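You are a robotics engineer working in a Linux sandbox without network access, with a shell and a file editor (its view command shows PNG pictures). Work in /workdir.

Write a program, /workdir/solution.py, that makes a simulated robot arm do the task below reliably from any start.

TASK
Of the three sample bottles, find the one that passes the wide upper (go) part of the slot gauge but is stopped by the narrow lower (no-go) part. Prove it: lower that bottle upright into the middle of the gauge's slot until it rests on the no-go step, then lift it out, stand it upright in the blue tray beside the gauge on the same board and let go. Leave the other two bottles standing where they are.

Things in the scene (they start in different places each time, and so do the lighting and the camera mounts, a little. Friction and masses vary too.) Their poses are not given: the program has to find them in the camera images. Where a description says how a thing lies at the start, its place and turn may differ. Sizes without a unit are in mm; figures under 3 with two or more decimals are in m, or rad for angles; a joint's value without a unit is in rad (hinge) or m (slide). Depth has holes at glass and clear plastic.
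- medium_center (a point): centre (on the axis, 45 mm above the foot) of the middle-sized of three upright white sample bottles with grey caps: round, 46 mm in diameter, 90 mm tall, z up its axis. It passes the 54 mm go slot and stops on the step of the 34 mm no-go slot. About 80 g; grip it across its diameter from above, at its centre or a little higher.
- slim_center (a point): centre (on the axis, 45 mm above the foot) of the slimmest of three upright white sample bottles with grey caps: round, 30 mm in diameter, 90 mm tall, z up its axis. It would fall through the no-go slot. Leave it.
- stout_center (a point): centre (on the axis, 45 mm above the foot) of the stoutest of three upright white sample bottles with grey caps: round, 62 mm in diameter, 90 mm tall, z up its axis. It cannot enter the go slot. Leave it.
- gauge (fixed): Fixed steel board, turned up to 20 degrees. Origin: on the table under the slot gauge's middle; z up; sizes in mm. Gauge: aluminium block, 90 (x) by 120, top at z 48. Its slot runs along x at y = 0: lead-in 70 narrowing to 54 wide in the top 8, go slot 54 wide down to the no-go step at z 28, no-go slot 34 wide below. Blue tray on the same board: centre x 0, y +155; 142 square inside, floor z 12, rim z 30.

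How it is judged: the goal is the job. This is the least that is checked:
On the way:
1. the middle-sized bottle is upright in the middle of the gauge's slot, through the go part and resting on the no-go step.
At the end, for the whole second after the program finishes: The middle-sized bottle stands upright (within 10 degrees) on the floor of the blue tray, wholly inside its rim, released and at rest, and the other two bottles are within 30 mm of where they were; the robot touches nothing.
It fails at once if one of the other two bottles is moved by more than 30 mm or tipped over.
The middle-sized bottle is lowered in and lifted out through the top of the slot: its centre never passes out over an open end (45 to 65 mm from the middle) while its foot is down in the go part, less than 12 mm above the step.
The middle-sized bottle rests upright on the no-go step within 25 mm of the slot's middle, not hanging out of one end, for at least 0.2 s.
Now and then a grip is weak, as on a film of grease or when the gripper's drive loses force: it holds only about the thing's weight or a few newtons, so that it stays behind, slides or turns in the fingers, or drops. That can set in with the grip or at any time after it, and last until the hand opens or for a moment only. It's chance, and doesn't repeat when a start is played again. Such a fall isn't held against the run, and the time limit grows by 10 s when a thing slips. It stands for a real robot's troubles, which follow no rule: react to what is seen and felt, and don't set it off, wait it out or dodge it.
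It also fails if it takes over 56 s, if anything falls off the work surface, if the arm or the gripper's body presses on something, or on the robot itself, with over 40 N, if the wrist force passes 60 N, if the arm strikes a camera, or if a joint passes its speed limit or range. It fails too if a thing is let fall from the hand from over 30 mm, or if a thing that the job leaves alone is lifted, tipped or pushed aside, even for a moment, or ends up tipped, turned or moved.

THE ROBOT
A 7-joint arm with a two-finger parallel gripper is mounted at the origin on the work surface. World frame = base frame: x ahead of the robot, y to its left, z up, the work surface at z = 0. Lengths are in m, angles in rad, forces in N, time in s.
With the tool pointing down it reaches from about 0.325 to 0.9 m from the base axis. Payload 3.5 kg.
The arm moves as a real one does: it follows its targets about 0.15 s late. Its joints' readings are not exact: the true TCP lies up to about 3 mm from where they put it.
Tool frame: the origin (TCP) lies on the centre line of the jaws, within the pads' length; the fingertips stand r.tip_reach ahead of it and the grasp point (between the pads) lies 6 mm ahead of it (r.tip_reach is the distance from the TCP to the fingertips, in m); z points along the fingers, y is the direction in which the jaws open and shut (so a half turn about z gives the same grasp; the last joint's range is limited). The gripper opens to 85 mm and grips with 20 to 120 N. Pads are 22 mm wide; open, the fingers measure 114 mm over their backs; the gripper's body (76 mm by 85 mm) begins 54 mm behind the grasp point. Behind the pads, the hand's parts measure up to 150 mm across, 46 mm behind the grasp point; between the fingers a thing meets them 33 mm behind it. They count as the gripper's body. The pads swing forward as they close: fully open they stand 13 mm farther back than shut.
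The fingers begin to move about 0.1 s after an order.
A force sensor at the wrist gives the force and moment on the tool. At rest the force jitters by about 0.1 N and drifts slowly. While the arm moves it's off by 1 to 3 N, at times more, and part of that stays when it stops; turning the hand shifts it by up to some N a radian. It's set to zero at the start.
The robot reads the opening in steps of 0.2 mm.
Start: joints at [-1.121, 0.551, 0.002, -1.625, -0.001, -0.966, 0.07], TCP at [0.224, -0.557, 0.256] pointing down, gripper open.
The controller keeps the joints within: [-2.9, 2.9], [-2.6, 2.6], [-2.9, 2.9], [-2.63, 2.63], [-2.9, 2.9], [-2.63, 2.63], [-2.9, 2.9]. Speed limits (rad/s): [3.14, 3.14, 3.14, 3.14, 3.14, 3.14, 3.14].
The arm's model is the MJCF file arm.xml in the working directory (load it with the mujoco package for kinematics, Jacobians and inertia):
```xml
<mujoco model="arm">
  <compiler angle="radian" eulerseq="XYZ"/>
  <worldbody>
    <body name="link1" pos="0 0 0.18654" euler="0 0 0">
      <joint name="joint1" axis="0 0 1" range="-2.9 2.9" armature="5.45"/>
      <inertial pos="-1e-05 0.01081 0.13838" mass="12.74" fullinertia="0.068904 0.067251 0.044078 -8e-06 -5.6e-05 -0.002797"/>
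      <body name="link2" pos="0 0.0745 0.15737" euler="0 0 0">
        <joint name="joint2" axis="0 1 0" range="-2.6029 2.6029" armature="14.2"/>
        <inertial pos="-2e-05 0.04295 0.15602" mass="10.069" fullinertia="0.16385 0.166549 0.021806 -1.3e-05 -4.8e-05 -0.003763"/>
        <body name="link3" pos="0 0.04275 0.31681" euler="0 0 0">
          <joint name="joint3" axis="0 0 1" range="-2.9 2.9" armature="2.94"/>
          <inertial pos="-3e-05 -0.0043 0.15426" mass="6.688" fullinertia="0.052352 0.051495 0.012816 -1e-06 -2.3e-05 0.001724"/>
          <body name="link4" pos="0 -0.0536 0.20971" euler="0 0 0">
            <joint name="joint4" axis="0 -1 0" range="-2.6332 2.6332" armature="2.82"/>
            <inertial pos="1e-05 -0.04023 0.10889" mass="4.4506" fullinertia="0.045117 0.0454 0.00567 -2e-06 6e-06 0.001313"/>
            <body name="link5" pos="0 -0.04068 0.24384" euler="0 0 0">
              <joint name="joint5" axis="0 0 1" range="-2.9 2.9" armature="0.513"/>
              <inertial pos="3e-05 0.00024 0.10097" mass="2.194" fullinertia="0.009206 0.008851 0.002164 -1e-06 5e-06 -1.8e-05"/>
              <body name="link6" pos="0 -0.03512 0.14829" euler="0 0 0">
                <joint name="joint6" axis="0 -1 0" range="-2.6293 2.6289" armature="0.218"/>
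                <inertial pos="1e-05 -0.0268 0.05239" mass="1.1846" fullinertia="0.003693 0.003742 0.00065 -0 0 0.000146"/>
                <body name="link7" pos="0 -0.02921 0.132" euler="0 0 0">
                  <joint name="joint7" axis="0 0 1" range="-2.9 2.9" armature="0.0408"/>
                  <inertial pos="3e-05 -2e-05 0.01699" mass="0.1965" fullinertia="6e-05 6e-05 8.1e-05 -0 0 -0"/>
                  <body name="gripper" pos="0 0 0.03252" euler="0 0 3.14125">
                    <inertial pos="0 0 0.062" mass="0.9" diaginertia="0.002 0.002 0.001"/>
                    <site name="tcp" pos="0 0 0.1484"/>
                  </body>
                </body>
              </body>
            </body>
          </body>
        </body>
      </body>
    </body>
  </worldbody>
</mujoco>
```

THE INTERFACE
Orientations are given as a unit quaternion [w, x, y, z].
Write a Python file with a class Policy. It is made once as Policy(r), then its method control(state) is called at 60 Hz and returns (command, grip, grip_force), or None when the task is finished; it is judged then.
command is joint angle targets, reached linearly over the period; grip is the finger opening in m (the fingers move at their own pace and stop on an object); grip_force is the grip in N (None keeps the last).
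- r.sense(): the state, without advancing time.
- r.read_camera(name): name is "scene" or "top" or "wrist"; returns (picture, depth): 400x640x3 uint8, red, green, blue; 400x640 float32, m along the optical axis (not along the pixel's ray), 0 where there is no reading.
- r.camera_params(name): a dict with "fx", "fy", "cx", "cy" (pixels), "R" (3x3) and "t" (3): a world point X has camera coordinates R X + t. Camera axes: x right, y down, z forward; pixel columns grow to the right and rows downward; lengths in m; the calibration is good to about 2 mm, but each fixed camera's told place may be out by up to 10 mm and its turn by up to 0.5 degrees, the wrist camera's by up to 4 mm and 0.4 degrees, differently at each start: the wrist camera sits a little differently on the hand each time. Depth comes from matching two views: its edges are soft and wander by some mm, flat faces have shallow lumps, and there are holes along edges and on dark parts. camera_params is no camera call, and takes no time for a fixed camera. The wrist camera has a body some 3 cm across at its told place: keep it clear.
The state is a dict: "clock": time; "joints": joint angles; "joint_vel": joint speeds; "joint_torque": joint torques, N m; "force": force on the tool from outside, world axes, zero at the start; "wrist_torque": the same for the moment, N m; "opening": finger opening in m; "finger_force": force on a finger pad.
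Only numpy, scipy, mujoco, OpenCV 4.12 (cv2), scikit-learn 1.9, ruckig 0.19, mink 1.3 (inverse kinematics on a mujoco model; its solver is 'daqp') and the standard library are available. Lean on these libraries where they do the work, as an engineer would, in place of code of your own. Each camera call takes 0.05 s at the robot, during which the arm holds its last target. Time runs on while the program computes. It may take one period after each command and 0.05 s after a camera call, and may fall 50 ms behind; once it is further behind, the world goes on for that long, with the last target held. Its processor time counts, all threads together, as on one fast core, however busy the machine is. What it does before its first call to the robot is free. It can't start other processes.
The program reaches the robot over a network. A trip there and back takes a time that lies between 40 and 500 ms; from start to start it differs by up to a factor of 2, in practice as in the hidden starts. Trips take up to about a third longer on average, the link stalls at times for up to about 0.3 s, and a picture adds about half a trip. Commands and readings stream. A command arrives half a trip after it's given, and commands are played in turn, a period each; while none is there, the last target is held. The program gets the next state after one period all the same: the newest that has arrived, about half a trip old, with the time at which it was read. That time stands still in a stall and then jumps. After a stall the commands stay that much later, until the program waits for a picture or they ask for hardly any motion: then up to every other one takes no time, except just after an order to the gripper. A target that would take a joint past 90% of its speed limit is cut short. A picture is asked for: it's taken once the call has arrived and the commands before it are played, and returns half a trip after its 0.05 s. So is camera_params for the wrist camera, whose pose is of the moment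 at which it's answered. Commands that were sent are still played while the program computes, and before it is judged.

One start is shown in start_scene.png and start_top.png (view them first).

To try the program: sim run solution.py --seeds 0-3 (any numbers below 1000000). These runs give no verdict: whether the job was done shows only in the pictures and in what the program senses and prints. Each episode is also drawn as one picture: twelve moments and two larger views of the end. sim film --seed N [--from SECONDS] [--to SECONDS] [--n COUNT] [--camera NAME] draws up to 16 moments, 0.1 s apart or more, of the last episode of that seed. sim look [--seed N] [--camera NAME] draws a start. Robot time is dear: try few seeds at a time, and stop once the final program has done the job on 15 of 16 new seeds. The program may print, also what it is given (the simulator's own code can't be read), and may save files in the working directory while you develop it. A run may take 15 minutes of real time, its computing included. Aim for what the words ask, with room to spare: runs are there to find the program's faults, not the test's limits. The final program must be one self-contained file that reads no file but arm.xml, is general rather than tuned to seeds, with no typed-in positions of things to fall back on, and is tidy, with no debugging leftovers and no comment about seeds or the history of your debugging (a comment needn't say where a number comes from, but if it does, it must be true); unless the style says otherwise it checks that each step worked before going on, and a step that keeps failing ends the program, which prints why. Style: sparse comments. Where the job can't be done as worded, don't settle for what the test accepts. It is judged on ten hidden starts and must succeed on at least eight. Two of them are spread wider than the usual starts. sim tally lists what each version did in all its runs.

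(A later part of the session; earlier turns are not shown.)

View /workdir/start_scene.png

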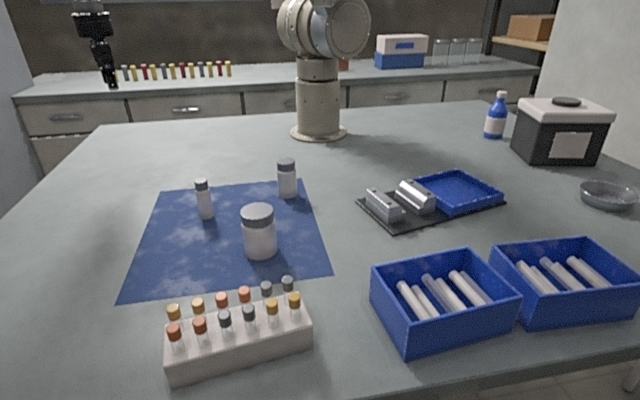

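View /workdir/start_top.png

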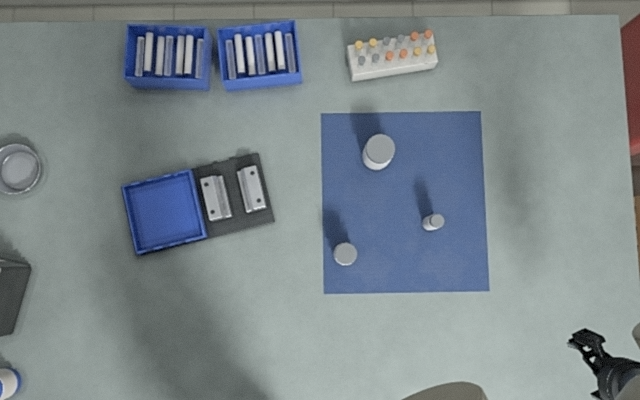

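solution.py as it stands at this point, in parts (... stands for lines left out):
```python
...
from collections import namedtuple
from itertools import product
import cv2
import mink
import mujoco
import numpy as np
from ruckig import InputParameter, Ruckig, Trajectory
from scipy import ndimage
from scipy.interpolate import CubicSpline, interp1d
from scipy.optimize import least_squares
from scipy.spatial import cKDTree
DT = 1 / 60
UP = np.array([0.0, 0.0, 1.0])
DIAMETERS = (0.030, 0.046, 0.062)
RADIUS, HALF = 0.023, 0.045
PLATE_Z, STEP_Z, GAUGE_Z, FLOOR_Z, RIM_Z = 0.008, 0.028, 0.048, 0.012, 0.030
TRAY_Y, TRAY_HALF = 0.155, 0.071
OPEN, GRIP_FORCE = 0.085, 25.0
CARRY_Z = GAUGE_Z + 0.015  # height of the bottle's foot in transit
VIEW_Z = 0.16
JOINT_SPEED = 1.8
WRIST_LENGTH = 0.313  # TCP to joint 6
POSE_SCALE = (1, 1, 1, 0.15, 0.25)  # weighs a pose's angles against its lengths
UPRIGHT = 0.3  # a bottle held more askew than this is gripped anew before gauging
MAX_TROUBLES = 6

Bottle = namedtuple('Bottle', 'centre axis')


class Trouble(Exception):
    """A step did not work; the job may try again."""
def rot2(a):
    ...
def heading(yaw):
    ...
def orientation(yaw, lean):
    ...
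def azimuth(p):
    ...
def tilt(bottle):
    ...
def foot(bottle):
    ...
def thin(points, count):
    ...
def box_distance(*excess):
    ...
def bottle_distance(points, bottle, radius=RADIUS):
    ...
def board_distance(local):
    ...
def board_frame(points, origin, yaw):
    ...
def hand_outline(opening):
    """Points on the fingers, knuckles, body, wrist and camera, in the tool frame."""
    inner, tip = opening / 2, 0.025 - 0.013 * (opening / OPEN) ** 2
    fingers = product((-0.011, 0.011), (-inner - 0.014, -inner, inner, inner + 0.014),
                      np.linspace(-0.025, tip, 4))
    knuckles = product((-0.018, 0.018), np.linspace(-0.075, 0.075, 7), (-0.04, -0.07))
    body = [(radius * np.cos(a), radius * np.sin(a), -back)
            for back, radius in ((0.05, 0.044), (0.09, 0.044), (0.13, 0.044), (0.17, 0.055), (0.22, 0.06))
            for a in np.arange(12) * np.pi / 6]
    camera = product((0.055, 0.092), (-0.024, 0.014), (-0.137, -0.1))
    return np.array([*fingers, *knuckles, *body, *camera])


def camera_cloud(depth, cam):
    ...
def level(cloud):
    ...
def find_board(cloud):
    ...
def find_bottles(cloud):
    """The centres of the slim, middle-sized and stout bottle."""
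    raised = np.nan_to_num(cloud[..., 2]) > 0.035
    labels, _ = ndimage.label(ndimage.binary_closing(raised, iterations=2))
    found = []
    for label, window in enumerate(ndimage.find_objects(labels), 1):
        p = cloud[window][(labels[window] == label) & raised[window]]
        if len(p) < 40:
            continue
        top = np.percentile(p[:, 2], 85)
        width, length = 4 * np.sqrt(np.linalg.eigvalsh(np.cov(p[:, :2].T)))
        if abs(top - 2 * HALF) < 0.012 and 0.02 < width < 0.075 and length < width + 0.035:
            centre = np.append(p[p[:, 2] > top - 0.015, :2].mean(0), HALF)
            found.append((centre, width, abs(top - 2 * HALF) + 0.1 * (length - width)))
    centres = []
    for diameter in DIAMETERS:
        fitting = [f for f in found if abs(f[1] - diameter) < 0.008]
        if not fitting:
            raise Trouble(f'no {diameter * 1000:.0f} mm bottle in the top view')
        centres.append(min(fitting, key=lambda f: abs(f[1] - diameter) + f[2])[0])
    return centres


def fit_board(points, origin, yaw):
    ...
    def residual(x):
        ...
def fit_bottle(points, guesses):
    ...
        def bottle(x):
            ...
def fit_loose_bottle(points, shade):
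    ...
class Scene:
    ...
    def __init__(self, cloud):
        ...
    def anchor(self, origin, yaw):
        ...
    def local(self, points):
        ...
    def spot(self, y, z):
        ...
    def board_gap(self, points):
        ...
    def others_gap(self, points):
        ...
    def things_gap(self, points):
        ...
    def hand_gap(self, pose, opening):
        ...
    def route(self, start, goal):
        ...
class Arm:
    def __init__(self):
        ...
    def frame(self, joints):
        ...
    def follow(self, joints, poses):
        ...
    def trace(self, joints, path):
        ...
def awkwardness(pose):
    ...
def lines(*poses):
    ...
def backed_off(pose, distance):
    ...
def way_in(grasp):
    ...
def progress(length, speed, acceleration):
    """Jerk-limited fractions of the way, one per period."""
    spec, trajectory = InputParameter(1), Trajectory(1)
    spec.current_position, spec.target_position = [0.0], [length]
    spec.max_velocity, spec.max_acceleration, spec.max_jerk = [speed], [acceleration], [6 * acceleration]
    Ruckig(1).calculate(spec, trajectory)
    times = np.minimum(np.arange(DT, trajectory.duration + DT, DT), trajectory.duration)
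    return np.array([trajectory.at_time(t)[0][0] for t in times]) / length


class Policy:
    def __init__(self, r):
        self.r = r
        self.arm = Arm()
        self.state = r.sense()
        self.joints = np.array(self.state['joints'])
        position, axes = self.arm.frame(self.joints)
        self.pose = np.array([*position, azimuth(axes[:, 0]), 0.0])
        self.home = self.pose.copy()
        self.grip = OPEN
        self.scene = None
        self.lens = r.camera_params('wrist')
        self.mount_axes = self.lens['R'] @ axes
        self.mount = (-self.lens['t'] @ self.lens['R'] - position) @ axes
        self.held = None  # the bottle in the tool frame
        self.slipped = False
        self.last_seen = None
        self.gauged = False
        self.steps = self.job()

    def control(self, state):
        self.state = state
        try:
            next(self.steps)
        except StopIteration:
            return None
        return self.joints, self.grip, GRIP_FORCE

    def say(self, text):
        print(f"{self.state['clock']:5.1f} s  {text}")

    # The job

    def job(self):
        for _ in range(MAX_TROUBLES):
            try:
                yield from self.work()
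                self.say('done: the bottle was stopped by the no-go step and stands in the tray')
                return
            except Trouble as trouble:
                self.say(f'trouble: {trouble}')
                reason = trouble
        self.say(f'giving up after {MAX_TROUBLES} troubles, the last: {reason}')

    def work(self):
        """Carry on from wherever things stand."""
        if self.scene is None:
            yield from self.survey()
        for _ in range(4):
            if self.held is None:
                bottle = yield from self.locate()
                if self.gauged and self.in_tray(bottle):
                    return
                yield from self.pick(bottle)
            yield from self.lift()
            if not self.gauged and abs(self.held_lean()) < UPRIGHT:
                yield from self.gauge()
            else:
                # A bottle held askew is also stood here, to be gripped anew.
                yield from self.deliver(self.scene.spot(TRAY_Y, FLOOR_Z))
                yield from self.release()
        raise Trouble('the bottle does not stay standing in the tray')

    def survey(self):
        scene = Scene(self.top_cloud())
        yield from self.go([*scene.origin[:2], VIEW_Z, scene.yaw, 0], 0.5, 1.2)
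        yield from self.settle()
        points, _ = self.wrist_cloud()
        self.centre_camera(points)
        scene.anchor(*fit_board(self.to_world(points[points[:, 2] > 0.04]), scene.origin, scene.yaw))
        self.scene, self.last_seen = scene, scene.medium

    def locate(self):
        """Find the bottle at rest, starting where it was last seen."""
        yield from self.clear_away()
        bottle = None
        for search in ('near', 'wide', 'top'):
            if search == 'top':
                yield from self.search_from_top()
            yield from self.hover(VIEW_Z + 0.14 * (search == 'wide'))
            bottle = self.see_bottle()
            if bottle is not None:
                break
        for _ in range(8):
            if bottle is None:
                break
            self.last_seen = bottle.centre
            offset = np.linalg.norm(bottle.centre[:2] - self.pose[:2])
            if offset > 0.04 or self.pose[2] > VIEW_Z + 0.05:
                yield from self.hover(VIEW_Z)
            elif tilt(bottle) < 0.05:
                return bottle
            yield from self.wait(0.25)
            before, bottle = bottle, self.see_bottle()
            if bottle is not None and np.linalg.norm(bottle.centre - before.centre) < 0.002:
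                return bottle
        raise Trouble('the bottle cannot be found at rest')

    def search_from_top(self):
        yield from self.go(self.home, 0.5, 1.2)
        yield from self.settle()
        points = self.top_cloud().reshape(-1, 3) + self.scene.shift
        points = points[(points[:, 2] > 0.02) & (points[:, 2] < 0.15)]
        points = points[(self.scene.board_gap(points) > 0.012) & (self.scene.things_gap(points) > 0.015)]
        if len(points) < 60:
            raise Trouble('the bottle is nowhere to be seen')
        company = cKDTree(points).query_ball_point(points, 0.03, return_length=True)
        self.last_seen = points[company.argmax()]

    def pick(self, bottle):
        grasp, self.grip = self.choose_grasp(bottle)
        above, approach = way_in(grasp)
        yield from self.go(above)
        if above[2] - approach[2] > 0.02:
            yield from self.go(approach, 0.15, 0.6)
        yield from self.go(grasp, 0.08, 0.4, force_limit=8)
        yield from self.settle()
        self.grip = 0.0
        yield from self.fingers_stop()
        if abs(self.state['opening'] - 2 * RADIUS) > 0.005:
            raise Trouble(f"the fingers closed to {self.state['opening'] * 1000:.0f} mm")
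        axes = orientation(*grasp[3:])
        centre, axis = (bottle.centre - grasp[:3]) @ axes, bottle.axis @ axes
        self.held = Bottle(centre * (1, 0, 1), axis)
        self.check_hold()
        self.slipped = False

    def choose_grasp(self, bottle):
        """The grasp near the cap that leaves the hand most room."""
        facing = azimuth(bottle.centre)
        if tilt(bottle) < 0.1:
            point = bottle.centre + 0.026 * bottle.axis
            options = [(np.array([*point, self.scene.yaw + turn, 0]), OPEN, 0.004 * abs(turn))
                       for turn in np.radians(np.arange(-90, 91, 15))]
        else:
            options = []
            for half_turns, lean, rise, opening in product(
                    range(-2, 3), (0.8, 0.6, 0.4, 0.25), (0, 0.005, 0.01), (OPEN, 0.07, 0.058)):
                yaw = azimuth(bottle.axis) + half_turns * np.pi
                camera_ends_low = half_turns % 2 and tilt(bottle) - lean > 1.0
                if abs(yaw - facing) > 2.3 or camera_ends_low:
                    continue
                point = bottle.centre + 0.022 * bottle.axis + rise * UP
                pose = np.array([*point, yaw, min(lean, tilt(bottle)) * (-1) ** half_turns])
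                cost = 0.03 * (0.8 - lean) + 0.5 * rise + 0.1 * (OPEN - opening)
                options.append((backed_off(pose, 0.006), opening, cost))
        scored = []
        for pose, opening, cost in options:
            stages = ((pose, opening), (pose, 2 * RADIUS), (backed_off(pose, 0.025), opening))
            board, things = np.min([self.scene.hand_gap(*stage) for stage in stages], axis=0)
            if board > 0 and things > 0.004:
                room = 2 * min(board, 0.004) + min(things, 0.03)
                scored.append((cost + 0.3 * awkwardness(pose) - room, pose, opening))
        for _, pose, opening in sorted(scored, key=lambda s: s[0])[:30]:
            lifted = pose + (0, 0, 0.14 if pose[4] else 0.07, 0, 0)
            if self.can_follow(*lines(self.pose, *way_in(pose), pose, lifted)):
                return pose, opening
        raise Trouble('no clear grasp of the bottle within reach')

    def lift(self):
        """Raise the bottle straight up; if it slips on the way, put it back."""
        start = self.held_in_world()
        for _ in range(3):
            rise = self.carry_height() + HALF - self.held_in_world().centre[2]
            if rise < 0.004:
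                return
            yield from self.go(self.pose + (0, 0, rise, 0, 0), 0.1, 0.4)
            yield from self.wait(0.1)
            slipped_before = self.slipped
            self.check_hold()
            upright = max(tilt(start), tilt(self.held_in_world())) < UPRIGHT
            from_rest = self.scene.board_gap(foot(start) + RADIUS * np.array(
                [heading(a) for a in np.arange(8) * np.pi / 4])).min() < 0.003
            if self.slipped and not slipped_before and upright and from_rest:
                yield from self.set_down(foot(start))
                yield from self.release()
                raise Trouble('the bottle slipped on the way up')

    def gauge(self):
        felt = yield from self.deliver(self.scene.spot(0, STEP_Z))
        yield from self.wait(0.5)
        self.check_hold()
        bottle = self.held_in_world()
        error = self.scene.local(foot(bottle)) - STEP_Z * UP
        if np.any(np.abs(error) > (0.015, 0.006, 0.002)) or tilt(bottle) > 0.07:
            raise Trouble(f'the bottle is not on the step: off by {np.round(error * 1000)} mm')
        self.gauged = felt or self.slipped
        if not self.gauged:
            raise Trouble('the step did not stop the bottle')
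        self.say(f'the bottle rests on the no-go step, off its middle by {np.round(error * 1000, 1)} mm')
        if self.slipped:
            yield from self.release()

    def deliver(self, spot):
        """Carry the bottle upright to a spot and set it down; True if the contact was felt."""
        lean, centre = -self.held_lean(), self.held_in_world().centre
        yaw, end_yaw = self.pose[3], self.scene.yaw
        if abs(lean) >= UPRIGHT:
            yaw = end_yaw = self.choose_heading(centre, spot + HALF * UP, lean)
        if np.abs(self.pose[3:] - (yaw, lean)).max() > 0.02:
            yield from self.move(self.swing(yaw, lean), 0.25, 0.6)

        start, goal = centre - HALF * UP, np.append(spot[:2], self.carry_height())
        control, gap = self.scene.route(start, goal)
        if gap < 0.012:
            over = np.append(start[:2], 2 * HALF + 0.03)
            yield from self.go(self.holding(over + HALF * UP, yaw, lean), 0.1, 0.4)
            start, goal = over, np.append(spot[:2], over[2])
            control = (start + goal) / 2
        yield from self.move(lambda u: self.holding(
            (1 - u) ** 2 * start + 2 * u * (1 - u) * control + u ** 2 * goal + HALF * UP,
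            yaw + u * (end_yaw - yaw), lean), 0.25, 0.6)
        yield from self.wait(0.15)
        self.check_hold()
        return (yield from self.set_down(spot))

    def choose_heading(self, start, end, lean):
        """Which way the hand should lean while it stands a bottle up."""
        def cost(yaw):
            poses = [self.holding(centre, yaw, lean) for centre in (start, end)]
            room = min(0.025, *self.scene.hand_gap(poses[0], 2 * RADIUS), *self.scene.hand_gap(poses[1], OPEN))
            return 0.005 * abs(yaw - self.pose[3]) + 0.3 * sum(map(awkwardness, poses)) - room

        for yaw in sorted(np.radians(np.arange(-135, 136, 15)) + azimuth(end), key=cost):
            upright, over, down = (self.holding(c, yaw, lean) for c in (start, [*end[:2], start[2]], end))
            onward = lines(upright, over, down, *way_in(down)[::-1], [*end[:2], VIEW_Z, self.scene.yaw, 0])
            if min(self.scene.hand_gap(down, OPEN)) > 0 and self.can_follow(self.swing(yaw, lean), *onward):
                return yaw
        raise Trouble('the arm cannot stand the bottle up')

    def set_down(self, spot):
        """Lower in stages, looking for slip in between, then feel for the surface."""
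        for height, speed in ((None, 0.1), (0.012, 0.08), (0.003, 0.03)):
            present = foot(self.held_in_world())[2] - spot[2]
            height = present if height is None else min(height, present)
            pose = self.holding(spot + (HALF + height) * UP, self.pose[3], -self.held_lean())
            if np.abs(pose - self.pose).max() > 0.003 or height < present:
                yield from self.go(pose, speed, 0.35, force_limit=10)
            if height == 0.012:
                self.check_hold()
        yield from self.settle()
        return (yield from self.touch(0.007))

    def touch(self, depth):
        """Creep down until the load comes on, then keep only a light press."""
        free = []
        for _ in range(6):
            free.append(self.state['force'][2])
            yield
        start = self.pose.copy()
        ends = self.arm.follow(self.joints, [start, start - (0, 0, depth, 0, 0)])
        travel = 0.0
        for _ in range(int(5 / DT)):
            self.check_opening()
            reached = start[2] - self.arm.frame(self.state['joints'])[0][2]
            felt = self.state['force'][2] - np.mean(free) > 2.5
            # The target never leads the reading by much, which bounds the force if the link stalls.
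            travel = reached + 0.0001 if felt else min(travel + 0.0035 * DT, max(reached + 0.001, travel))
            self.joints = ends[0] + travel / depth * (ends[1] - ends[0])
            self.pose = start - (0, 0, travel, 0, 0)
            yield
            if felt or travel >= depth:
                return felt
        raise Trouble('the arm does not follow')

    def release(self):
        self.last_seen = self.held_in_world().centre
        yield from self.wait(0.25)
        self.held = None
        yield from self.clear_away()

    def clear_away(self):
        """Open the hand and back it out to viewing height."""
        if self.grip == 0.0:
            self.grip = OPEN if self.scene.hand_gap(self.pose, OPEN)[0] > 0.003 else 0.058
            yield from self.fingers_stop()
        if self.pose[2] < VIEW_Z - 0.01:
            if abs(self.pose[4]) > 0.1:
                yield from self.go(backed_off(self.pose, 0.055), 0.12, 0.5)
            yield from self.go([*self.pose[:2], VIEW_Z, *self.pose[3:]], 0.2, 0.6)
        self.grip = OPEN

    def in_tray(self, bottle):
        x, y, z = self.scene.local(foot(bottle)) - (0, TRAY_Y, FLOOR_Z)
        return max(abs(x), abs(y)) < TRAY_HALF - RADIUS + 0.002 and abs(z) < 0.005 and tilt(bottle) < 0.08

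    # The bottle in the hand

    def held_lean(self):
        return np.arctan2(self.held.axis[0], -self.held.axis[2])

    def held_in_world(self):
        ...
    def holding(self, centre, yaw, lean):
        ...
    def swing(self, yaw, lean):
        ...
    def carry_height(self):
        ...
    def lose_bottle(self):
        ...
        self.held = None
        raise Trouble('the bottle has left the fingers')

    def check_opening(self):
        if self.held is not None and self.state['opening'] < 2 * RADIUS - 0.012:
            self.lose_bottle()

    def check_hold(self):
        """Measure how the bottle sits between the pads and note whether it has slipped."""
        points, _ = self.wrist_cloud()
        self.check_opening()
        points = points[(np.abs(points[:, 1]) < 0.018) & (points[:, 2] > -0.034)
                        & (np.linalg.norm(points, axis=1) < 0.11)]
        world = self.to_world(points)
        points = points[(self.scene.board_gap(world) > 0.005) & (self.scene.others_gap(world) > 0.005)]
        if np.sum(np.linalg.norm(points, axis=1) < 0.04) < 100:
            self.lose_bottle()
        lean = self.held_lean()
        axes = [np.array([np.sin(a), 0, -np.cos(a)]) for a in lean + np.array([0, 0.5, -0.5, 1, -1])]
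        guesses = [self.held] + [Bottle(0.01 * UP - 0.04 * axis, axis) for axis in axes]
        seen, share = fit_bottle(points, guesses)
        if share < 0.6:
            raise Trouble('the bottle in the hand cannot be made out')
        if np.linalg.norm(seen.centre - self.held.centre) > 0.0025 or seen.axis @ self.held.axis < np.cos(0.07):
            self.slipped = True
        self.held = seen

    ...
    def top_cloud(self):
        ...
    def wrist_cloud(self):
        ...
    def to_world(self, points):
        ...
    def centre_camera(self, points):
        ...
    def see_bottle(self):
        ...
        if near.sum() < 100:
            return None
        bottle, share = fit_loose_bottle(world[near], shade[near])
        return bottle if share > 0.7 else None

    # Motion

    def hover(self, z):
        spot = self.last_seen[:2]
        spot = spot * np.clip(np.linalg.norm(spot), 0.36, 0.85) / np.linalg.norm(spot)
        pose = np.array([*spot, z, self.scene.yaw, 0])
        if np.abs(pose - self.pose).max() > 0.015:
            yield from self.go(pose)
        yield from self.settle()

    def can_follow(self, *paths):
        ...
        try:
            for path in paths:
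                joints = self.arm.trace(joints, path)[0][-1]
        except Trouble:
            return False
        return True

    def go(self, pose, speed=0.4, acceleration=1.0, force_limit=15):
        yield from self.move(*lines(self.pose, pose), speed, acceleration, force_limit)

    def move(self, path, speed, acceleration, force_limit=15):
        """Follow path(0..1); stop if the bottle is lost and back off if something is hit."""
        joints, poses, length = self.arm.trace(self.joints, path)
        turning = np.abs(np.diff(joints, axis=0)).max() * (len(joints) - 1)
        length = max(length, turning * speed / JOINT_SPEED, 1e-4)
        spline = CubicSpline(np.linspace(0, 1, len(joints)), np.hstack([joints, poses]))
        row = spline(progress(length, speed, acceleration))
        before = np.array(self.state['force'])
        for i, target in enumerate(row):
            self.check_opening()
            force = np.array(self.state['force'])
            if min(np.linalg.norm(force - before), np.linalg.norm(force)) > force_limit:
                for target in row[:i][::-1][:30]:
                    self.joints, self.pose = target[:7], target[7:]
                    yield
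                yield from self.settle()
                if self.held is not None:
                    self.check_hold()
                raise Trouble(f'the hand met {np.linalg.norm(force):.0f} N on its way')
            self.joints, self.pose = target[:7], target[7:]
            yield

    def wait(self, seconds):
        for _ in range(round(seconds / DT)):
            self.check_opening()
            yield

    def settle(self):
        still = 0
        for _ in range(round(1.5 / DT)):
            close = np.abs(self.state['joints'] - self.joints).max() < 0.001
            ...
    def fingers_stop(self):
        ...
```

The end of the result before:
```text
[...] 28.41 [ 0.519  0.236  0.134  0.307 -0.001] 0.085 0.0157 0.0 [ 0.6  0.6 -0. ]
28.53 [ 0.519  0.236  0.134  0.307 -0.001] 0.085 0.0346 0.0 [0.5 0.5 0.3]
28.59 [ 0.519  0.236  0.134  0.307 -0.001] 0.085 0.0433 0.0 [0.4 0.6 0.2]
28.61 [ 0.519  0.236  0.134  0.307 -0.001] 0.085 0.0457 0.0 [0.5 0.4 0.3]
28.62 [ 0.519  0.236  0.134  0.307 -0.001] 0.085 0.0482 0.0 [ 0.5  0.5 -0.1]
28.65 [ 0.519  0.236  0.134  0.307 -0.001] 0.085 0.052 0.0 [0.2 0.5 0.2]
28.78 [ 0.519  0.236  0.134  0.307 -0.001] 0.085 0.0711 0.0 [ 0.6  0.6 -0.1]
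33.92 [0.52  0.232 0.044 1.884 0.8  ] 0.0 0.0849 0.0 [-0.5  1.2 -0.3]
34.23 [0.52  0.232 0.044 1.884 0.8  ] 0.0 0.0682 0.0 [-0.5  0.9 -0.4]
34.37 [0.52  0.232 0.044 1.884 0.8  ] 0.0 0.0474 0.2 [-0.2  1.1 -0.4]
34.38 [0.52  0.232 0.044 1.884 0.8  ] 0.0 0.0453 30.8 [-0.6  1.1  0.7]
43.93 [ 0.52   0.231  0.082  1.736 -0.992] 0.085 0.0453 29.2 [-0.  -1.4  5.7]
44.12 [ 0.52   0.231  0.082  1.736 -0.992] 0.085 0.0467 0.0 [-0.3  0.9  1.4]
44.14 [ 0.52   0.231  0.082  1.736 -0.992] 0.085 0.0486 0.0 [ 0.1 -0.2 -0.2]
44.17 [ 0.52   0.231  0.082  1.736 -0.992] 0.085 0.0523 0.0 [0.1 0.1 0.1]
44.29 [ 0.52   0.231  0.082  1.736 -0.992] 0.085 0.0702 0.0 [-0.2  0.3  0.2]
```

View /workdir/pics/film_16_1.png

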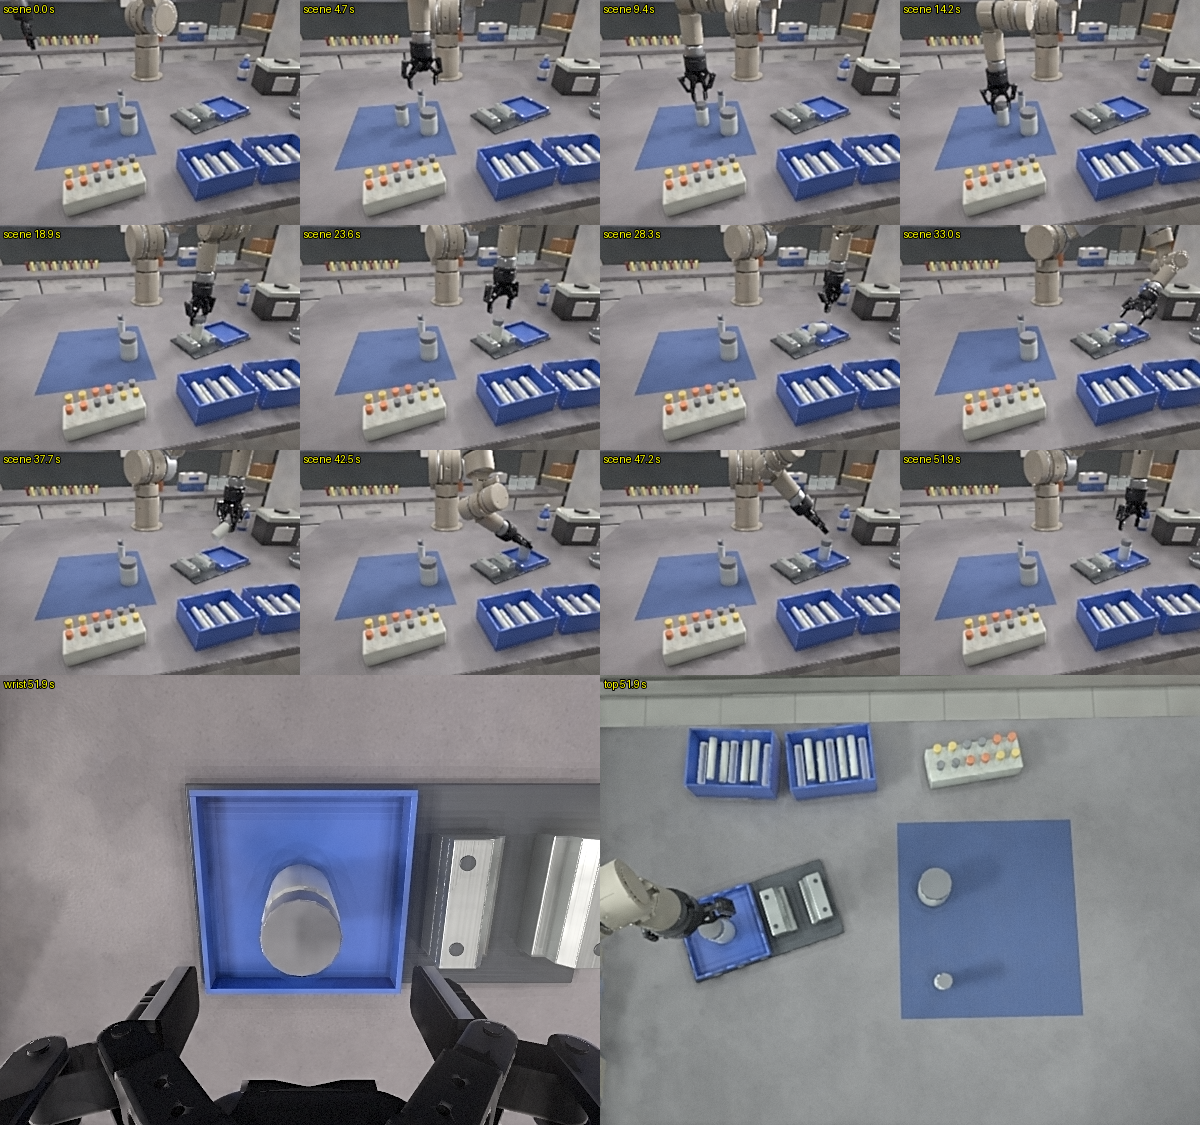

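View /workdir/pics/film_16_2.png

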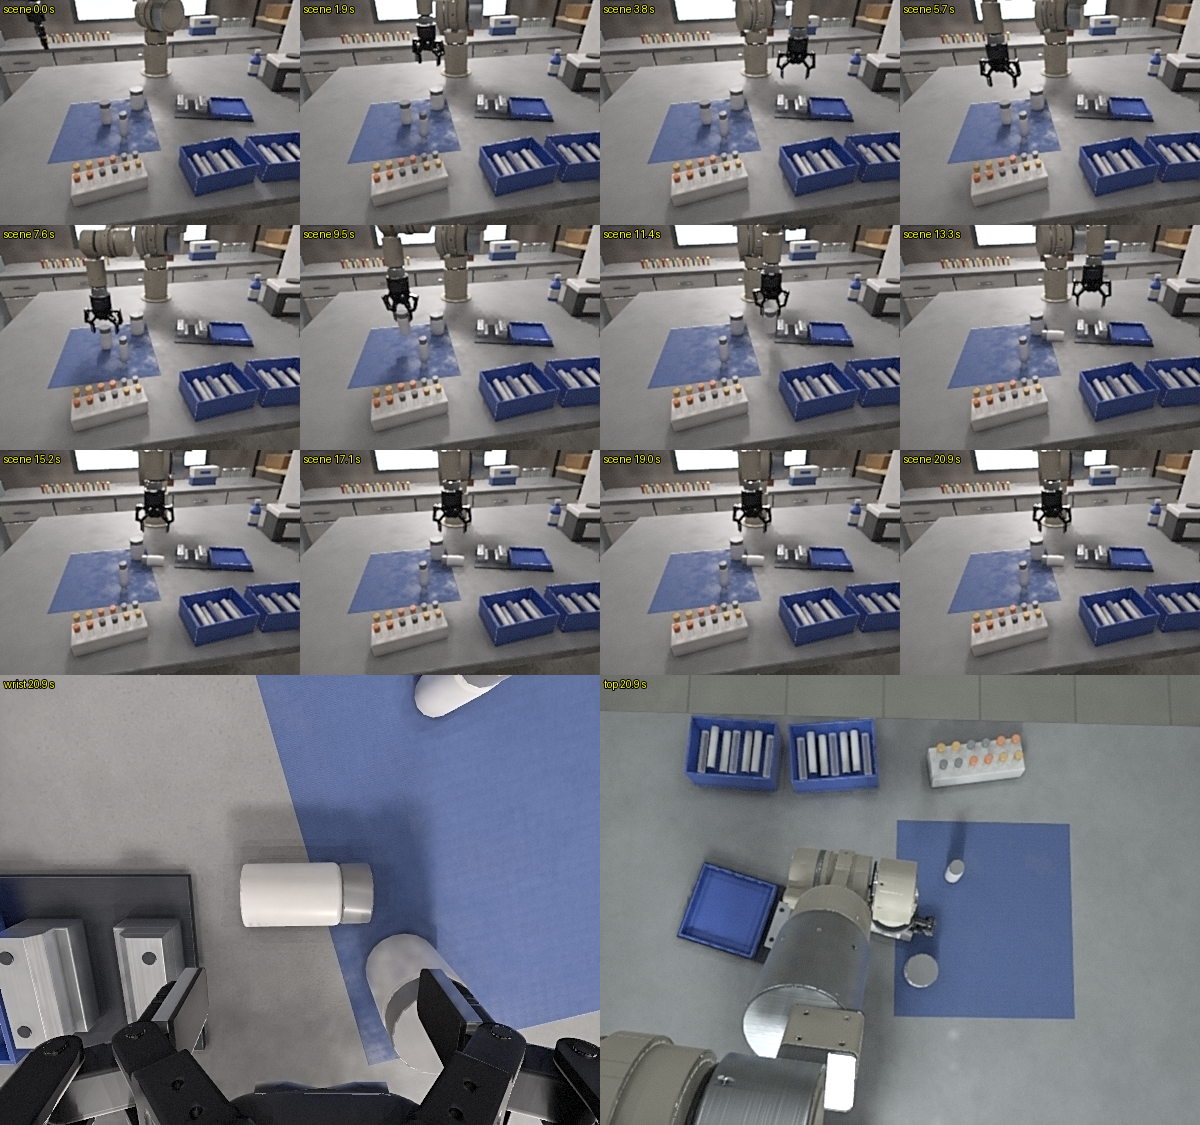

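```bash
cd /workdir; python3 - <<'E'
s=open('solution.py').read()
def sub(a,b):
    global s
    assert s.count(a)==1,(s.count(a),a)
    s=s.replace(a,b)
def block(a,b,new):
    global s
    i=s.index(a);j=s.index(b,i);s=s[:i]+new+s[j:]

sub("def thin(","""def lowest(bottle):
    return bottle.centre[2] - HALF * abs(bottle.axis[2]) - RADIUS * np.sin(tilt(bottle))


def thin(""")
sub("""            for back, radius in ((0.05, 0.044), (0.09, 0.044), (0.13, 0.044), (0.17, 0.055), (0.22, 0.06))
""","""            for back, radius in ((0.05, 0.044), (0.09, 0.044), (0.13, 0.044), (0.17, 0.055),
                                 (0.22, 0.06), (WRIST_LENGTH, 0.1))
""")
sub("> 0.035\n    labels","> GAUGE_Z + 0.007\n    labels")
sub("""        if len(p) < 40:
            continue""","""        if len(p) < 30:
            continue""")
sub("""        width, length = 4 * np.sqrt(np.linalg.eigvalsh(np.cov(p[:, :2].T)))
""","""        # The soft depth edges take about 3 mm off the width at this height.
        width, length = 0.003 + 4 * np.sqrt(np.linalg.eigvalsh(np.cov(p[:, :2].T)))
""")
sub("""        self.slipped = False
        self.last_seen""","""        self.rest = None  # where the held bottle last rested, while the hand is still over it
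        self.slipped = False
        self.last_seen""")
block("        for _ in range(4):\n            if self.held is None","    def search_from_top",'''        for _ in range(5):
            if self.held is None:
                bottle = yield from self.locate()
                if self.finished(bottle):
                    return
                yield from self.pick(bottle)
            yield from self.lift()
            tray = self.scene.spot(TRAY_Y, FLOOR_Z)
            askew = abs(self.held_lean()) > UPRIGHT
            if not askew and not self.gauged:
                yield from self.gauge()
                continue
            # A bottle held askew also goes to the tray, to be gripped anew there.
            yaw = self.choose_heading(tray) if askew else self.scene.yaw
            yield from self.lay_down(tray) if yaw is None else self.deliver(tray, yaw)
            yield from self.release()
        raise Trouble('the bottle does not stay standing in the tray')

    def survey(self):
        if np.any(self.pose != self.home):
            yield from self.park()
        scene = Scene(self.top_cloud())
        yield from self.go([*scene.origin[:2], VIEW_Z, scene.yaw, 0], 0.5, 1.2)
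        yield from self.settle()
        points, _ = self.wrist_cloud()
        self.centre_camera(points)
        scene.anchor(*fit_board(self.to_world(points[points[:, 2] > 0.04]), scene.origin, scene.yaw))
        self.scene, self.last_seen = scene, scene.medium

    def locate(self):
        """Find the bottle at rest, starting where it was last seen."""
        yield from self.clear_away()
        bottle = None
        if np.linalg.norm(self.last_seen[:2] - self.pose[:2]) < 0.08:
            yield from self.settle()
            bottle = self.see_bottle()
        for z, from_top in ((VIEW_Z, False), (VIEW_Z + 0.14, False), (VIEW_Z, True)):
            if bottle is None:
                if from_top:
                    yield from self.search_from_top()
                yield from self.hover(z)
                bottle = self.see_bottle()
        for _ in range(8):
            if bottle is None:
                break
            self.last_seen = bottle.centre
            standing = tilt(bottle) < 0.05
            offset = np.linalg.norm(bottle.centre[:2] - self.pose[:2])
            good_view = offset < 0.05 and self.pose[2] < VIEW_Z + 0.05 and abs(self.pose[4]) < 0.1
            if self.finished(bottle) or standing and good_view:
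                return bottle
            yield from self.wait(0.25) if good_view else self.hover(VIEW_Z)
            before, bottle = bottle, self.see_bottle()
            if bottle is not None and np.linalg.norm(bottle.centre - before.centre) < 0.002:
                return bottle
        raise Trouble('the bottle cannot be found at rest')

''')
sub("""        yield from self.go(self.home, 0.5, 1.2)
        yield from self.settle()
        points = self.top""","""        yield from self.park()
        points = self.top""")
sub("""    def hover(self""","""    def park(self):
        yield from self.go(self.home, 0.5, 1.2)
        yield from self.settle()

    def hover(self""")
sub("""        self.check_hold()
        self.slipped = False
""","""        self.check_hold()
        self.rest, self.slipped = self.held_in_world(), False
""")
block("            options = []\n","        scored = []",'''            options = []
            # Leaning over the cap lets the hand stand the bottle up; the other grasps only move it.
            styles = [(lean, 0.022, 0.03 * (0.8 - lean)) for lean in (0.8, 0.6, 0.4)]
            styles += [(lean, along, 0.06 - 0.03 * lean) for lean in (0, -0.4) for along in (0.018, 0, -0.018)]
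            for half_turns, (lean, along, cost), rise, opening in product(
                    range(-2, 3), styles, (0, 0.005, 0.01), (OPEN, 0.07, 0.058)):
                yaw = azimuth(bottle.axis) + half_turns * np.pi
                if abs(yaw - facing) < 2.3:
                    point = bottle.centre + along * bottle.axis + rise * UP
                    pose = np.array([*point, yaw, min(lean, tilt(bottle)) * (-1) ** half_turns])
                    options.append((backed_off(pose, 0.006), opening, cost + 0.5 * rise + 0.1 * (OPEN - opening)))
''')
sub("""        for _, pose, opening in sorted(scored, key=lambda s: s[0])[:30]:
            lifted = pose + (0, 0, 0.14 if pose[4] else 0.07, 0, 0)
            if self.can_follow(*lines(self.pose, *way_in(pose), pose, lifted)):
                return pose, opening
""","""        unreachable = set()
        for _, pose, opening in sorted(scored, key=lambda s: s[0]):
            lifted = pose + (0, 0, 0.07 + 0.07 * np.sin(tilt(bottle)), 0, 0)
            if tuple(pose[3:]) not in unreachable:
                if self.can_follow(*lines(self.pose, *way_in(pose), pose, lifted)):
                    return pose, opening
                unreachable.add(tuple(pose[3:]))
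""")
sub('"""The grasp near the cap that leaves the hand most room."""','"""The pose and opening that leave the hand most room."""')
block("    def lift(self)","    def gauge(self)",'''    def lift(self):
        """Raise the bottle straight up; if the grip fails on the way, put it back."""
        for _ in range(4):
            rise = self.carry_height() + HALF - self.held_in_world().centre[2]
            if rise < 0.004:
                return
            path, = lines(self.pose, self.pose + (0, 0, rise, 0, 0))
            speed, acceleration = (0.1, 0.4) if rise < 0.08 else (0.2, 0.6)
            yield from self.move(path, speed, acceleration, may_stop=lambda pose: not self.slipped)
            yield from self.wait(0.1)
            self.check_hold()
            if self.slipped and self.rest is not None:
                bottle = self.held_in_world()
                if max(tilt(self.rest), tilt(bottle)) < UPRIGHT:
                    yield from self.set_down(foot(self.rest))
                elif lowest(bottle) > lowest(self.rest) + 0.008:
                    continue
                yield from self.release()
                raise Trouble('the grip failed on the way up')

''')
sub("self.deliver(self.scene.spot(0, STEP_Z))","self.deliver(self.scene.spot(0, STEP_Z), self.scene.yaw)")
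block("    def deliver(self","    def touch(self",'''    def deliver(self, spot, end_yaw):
        """Carry the bottle upright to a spot and set it down; True if the contact was felt."""
        self.rest = None
        lean = -self.held_lean()
        yaw = end_yaw if abs(lean) > UPRIGHT else self.pose[3]
        if np.abs(self.pose[3:] - (yaw, lean)).max() > 0.02:
            yield from self.move(self.swing(yaw, lean), 0.35, 0.8)

        start, goal = foot(self.held_in_world()), np.append(spot[:2], self.carry_height())
        control, gap = self.scene.route(start, goal)
        if gap < 0.012:
            start[2] = goal[2] = 2 * HALF + 0.03
            control = (start + goal) / 2
            yield from self.go(self.holding(start + HALF * UP, yaw, lean), 0.1, 0.4)

        def path(u):
            point = (1 - u) ** 2 * start + 2 * u * (1 - u) * control + u ** 2 * goal
            return self.holding(point + HALF * UP, yaw + u * (end_yaw - yaw), lean)

        arrived = yield from self.move(path, 0.25, 0.6, may_stop=self.over_free_table)
        yield from self.wait(0.15)
        self.check_hold()
        if arrived:
            return (yield from self.set_down(spot))
        yield from self.set_down(np.append(self.held_in_world().centre[:2], self.scene.origin[2]))
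        yield from self.release()
        raise Trouble('the grip failed on the way')

    def over_free_table(self, pose):
        below = np.append(pose[:2], HALF)
        off_board = np.any(np.abs(self.scene.local(below)[:2] - (0, 0.0825)) > (0.115, 0.1875))
        lowered = np.append(below + 0.026 * UP, pose[3:])
        return (off_board and abs(pose[4]) < UPRIGHT and self.scene.things_gap(below) > RADIUS + 0.02
                and min(self.scene.hand_gap(lowered, OPEN)) > 0.008)

    def choose_heading(self, spot):
        """Which way the hand should lean to stand the bottle on a spot, or None if it can't."""
        start, end, lean = self.held_in_world().centre, spot + HALF * UP, -self.held_lean()

        def cost(yaw):
            poses = [self.holding(centre, yaw, lean) for centre in (start, end)]
            room = min(0.025, *self.scene.hand_gap(poses[0], 2 * RADIUS), *self.scene.hand_gap(poses[1], OPEN))
            return 0.005 * abs(yaw - self.pose[3]) + 0.3 * sum(map(awkwardness, poses)) - room

        for yaw in sorted(np.radians(np.arange(-135, 136, 15)) + azimuth(end), key=cost):
            upright, over, down = (self.holding(c, yaw, lean) for c in (start, [*end[:2], start[2]], end))
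            onward = lines(upright, over, down, *way_in(down)[::-1], [*end[:2], VIEW_Z, self.scene.yaw, 0])
            if min(self.scene.hand_gap(down, OPEN)) > 0.004 and self.can_follow(self.swing(yaw, lean), *onward):
                return yaw
        return None

    def lay_down(self, spot):
        """Lay the bottle along the board, where the hand can lean over its cap."""
        self.rest = None
        lean = np.copysign(np.pi / 2, self.held_lean()) - self.held_lean()
        height = self.held_in_world().centre[2]
        for yaw in sorted(self.scene.yaw + np.array([-0.5, 0.5]) * np.pi, key=lambda a: abs(a - self.pose[3])):
            over, down = (self.holding(c, yaw, lean) for c in ([*spot[:2], height], spot + (RADIUS + 0.004) * UP))
            if self.can_follow(*lines(self.pose, over, down)):
                yield from self.go(over, 0.3, 0.8)
                self.check_hold()
                drop = lowest(self.held_in_world()) - spot[2] - 0.004
                yield from self.go(self.pose - (0, 0, drop, 0, 0), 0.15, 0.5, force_limit=10)
                return
        raise Trouble('the arm can neither stand the bottle up nor lay it in the tray')

    def set_down(self, spot):
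        """Lower in stages, looking for slip in between, then feel for the surface."""
        self.rest = Bottle(spot + HALF * UP, UP)
        for height, speed in ((np.inf, 0.1), (0.012, 0.1), (0.003, 0.03)):
            present = lowest(self.held_in_world()) - spot[2]
            if self.slipped and present < 0.001:
                return False
            pose = self.holding(spot + (HALF + min(height, present)) * UP, self.pose[3], -self.held_lean())
            if height < present or np.abs((pose - self.pose) * POSE_SCALE).max() > 0.0015:
                yield from self.go(pose, speed, 0.35, force_limit=10)
                if height > 0.003:
                    self.check_hold()
        yield from self.settle()
        return (yield from self.touch(0.007))

''')
sub("""        yield from self.wait(0.25)
        self.held = None""","""        yield from self.wait(0.2)
        self.held = None""")
block("    def in_tray(","    # The bottle in the hand",'''    def finished(self, bottle):
        x, y, z = self.scene.local(foot(bottle)) - (0, TRAY_Y, FLOOR_Z)
        inside = max(abs(x), abs(y)) < TRAY_HALF - RADIUS + 0.002 and abs(z) < 0.006
        return self.gauged and inside and tilt(bottle) < 0.06

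''')
sub("""    def check_hold(self)""","""    def grip_weak(self):
        return self.held is not None and self.state['finger_force'] < GRIP_FORCE / 2

    def check_hold(self)""")
sub("""        if np.linalg.norm(seen.centre - self.held.centre) > 0.0025 or seen.axis @ self.held.axis < np.cos(0.07):
            self.slipped = True
""","""        moved = np.linalg.norm(seen.centre - self.held.centre) > 0.0025 or seen.axis @ self.held.axis < np.cos(0.07)
        self.slipped = self.slipped or moved or self.grip_weak()
""")
sub("""force_limit=15):
        \"\"\"Follow path(0..1); stop if the bottle is lost and back off if something is hit.\"\"\"
""","""force_limit=15, may_stop=None):
        \"\"\"Follow path(0..1); stop if the bottle is lost and back off if something is hit.

        If the grip goes weak, brake where may_stop(pose) allows it and return False.
        \"\"\"
""")
sub("""                raise Trouble(f'the hand met {np.linalg.norm(force):.0f} N on its way')
            self.joints, self.pose = target[:7], target[7:]
            yield
""","""                raise Trouble(f'the hand met {np.linalg.norm(force):.0f} N on its way')
            if may_stop and self.grip_weak():
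                braking = spline(np.interp(i - 1 + np.cumsum(np.linspace(1, 0, 12)), range(len(row)), fractions))
                if may_stop(braking[-1, 7:]):
                    self.slipped = True
                    for target in braking:
                        self.joints, self.pose = target[:7], target[7:]
                        yield
                    return False
            self.joints, self.pose = target[:7], target[7:]
            yield
        return True
""")
sub("        row = spline(progress(length, speed, acceleration))\n","        fractions = progress(length, speed, acceleration)\n        row = spline(fractions)\n")
sub("def go(self, pose, speed=0.4, acceleration=1.0,","def go(self, pose, speed=0.45, acceleration=1.2,")
sub("self.go(self.home, 0.5, 1.2)","self.go(self.home)")
sub("scene.yaw, 0], 0.5, 1.2)","scene.yaw, 0])")
sub("self.go(backed_off(self.pose, 0.055), 0.12, 0.5)","self.go(backed_off(self.pose, 0.055), 0.15, 0.6)")
sub("MAX_TROUBLES = 6","MAX_TROUBLES = 7")
open('solution.py','w').write(s)
E
sed -i 's/opening=op)/opening=op,finger_force=25)/' dev/mock.py
OMP_NUM_THREADS=1 python3 dev/mock.py | grep -v " slot " | cut -c1-200
python3 - <<'E'
import sys,pickle,glob,numpy as np
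sys.path.insert(0,'/workdir')
src=open('/workdir/solution.py').read().replace("    centres = []\n","    print([(round(f[1]*1e3,1),round(f[2]*1e3,1)) for f in found]);centres = []\n")
exec(src)
for f in sorted(glob.glob('/workdir/dev/g_*.pkl')):
    im,d,c=pickle.load(open(f,'rb'))['top'];find_bottles(level((camera_cloud(d,c)-c['t'])@c['R']))
E
```

```text
15 tray [0.655 0.136 0.035] 1.21 t=15.3 v=1.8 [-0.001  0.052] [1.121 1.336 0.172 1.99  1.089 1.726 2.309] done: the bottle was stopped by the no-go step and stands in the tray True
17 tray [0.627 0.214 0.035] -0.45 t=31.1 v=1.9 [0.005 0.002] [1.121 1.197 0.293 2.061 1.17  1.392 2.799] done: the bottle was stopped by the no-go step and stands in the tray True
32 table [0.62  0.282 0.023] -1.11 t=31.1 v=1.8 [-0.002  0.046] [1.121 1.127 0.278 2.101 0.826 1.43  2.608] done: the bottle was stopped by the no-go step and stands in the tray True
39 tray [0.607 0.166 0.035] -2.22 t=33.5 v=2.0 [-0.001  0.053] [1.121 1.204 0.322 2.362 1.076 1.851 0.686] done: the bottle was stopped by the no-go step and stands in the tray True
52 table [ 0.584 -0.012  0.023] 0.73 t=33.6 v=1.9 [-0.     0.044] [1.121 1.139 0.203 1.973 1.066 1.439 2.421] done: the bottle was stopped by the no-go step and stands in the tray True
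61 tray [0.589 0.222 0.035] -2.15 t=34.0 v=2.0 [-0.002  0.079] [1.121 1.117 0.308 2.369 1.038 1.755 0.734] done: the bottle was stopped by the no-go step and stands in the tray True
64 tray [0.611 0.227 0.035] 2.79 t=41.2 v=1.9 [-0.001  0.044] [1.121 1.32  0.188 2.084 1.053 1.859 2.246] done: the bottle was stopped by the no-go step and stands in the tray True
82 table [0.498 0.269 0.023] -1.73 t=4.6 v=1.1 [0.116 0.028] [1.121 0.625 0.005 2.234 0.004 0.965 0.713] trouble: no clear grasp of the bottle within reach False
86 tray [0.478 0.228 0.035] -0.99 t=32.1 v=1.9 [-0.002  0.046] [1.121 1.086 0.394 2.245 1.105 1.205 2.718] done: the bottle was stopped by the no-go step and stands in the tray True
110 tray [0.513 0.27  0.035] 2.70 t=19.3 v=1.9 [-0.001  0.046] [1.121 0.942 0.25  2.277 1.915 1.182 2.426] done: the bottle was stopped by the no-go step and stands in the tray True
111 tray [0.593 0.151 0.035] -2.18 t=33.9 v=2.2 [-0.    0.05] [1.121 1.214 0.385 2.381 1.2   1.865 0.671] done: the bottle was stopped by the no-go step and stands in the tray True
135 tray [0.645 0.149 0.035] -1.52 t=14.5 v=1.5 [-0.001  0.078] [1.121 1.058 0.17  2.008 0.797 1.209 2.473] done: the bottle was stopped by the no-go step and stands in the tray True
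144 table [ 0.495 -0.303  0.023] -2.56 t=3.6 v=0.7 [0.148 0.063] [1.121 0.644 0.004 1.804 0.003 0.965 0.545] trouble: no clear grasp of the bottle within reach False
161 tray [0.592 0.188 0.035] 1.83 t=29.6 v=1.8 [-0.001  0.052] [1.121 1.121 0.194 2.087 0.703 1.283 2.553] done: the bottle was stopped by the no-go step and stands in the tray True
180 tray [0.499 0.11  0.035] -1.84 t=24.0 v=1.8 [-0.     0.052] [1.121 0.97  0.179 2.165 0.843 1.3   2.663] done: the bottle was stopped by the no-go step and stands in the tray True
184 tray [0.617 0.305 0.035] -3.03 t=34.0 v=2.0 [-0.001  0.044] [1.121 1.156 0.541 2.114 0.85  1.715 1.043] done: the bottle was stopped by the no-go step and stands in the tray True
185 tray [0.644 0.178 0.035] -1.63 t=14.7 v=1.6 [-0.002  0.051] [1.121 1.062 0.174 2.025 0.904 1.166 2.468] done: the bottle was stopped by the no-go step and stands in the tray True
Counter({('table', True): 94, ('tray', True): 48, ('slot', False): 46, ('table', False): 2, ('slot', True): 2}) [31.    35.778 43.067] [1.344 1.443 0.727 2.545 1.931 2.217 2.853]
[(np.float64(22.5), np.float64(7.6)), (np.float64(23.4), np.float64(9.0)), (np.float64(22.5), np.float64(6.8)), (np.float64(21.3), np.float64(8.5)), (np.float64(22.1), np.float64(9.5)), (np.float64(20.7), np.float64(10.2)), (np.float64(24.1), np.float64(7.9)), (np.float64(24.8), np.float64(7.3)), (np.float64(24.6), np.float64(9.1)), (np.float64(24.5), np.float64(10.6)), (np.float64(46.1), np.float64(2.7)), (np.float64(30.0), np.float64(1.3)), (np.float64(63.3), np.float64(0.9))]
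[(np.float64(20.2), np.float64(7.8)), (np.float64(20.5), np.float64(7.9)), (np.float64(23.4), np.float64(7.2)), (np.float64(26.3), np.float64(8.5)), (np.float64(20.6), np.float64(10.1)), (np.float64(24.2), np.float64(8.5)), (np.float64(25.1), np.float64(6.5)), (np.float64(20.2), np.float64(8.0)), (np.float64(27.5), np.float64(7.7)), (np.float64(24.4), np.float64(7.7)), (np.float64(30.5), np.float64(0.8)), (np.float64(48.4), np.float64(0.4)), (np.float64(59.3), np.float64(2.6))]
[(np.float64(20.2), np.float64(7.3)), (np.float64(22.1), np.float64(8.2)), (np.float64(21.4), np.float64(8.7)), (np.float64(20.1), np.float64(6.3)), (np.float64(20.7), np.float64(8.8)), (np.float64(24.7), np.float64(7.5)), (np.float64(23.0), np.float64(6.6)), (np.float64(21.4), np.float64(9.2)), (np.float64(23.2), np.float64(10.2)), (np.float64(60.6), np.float64(2.3)), (np.float64(45.2), np.float64(2.8)), (np.float64(29.1), np.float64(1.0))]
[(np.float64(21.1), np.float64(7.1)), (np.float64(22.6), np.float64(7.2)), (np.float64(21.4), np.float64(8.1)), (np.float64(24.7), np.float64(9.9)), (np.float64(23.9), np.float64(8.0)), (np.float64(23.8), np.float64(7.2)), (np.float64(21.7), np.float64(8.2)), (np.float64(31.2), np.float64(0.7)), (np.float64(62.7), np.float64(2.0)), (np.float64(44.8), np.float64(1.0))]
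[(np.float64(22.3), np.float64(6.9)), (np.float64(20.3), np.float64(9.2)), (np.float64(23.0), np.float64(8.5)), (np.float64(23.6), np.float64(6.2)), (np.float64(36.4), np.float64(9.5)), (np.float64(25.6), np.float64(8.3)), (np.float64(22.8), np.float64(7.9)), (np.float64(23.4), np.float64(8.4)), (np.float64(31.6), np.float64(0.5)), (np.float64(60.8), np.float64(1.8)), (np.float64(46.3), np.float64(0.4))]
[(np.float64(20.7), np.float64(5.7)), (np.float64(20.6), np.float64(8.6)), (np.float64(23.0), np.float64(8.7)), (np.float64(22.9), np.float64(6.0)), (np.float64(23.2), np.float64(8.6)), (np.float64(21.7), np.float64(10.6)), (np.float64(26.6), np.float64(8.1)), (np.float64(20.8), np.float64(9.3)), (np.float64(20.7), np.float64(10.1)), (np.float64(27.9), np.float64(6.7)), (np.float64(61.3), np.float64(1.8)), (np.float64(42.8), np.float64(1.8)), (np.float64(31.0), np.float64(0.3))]
```

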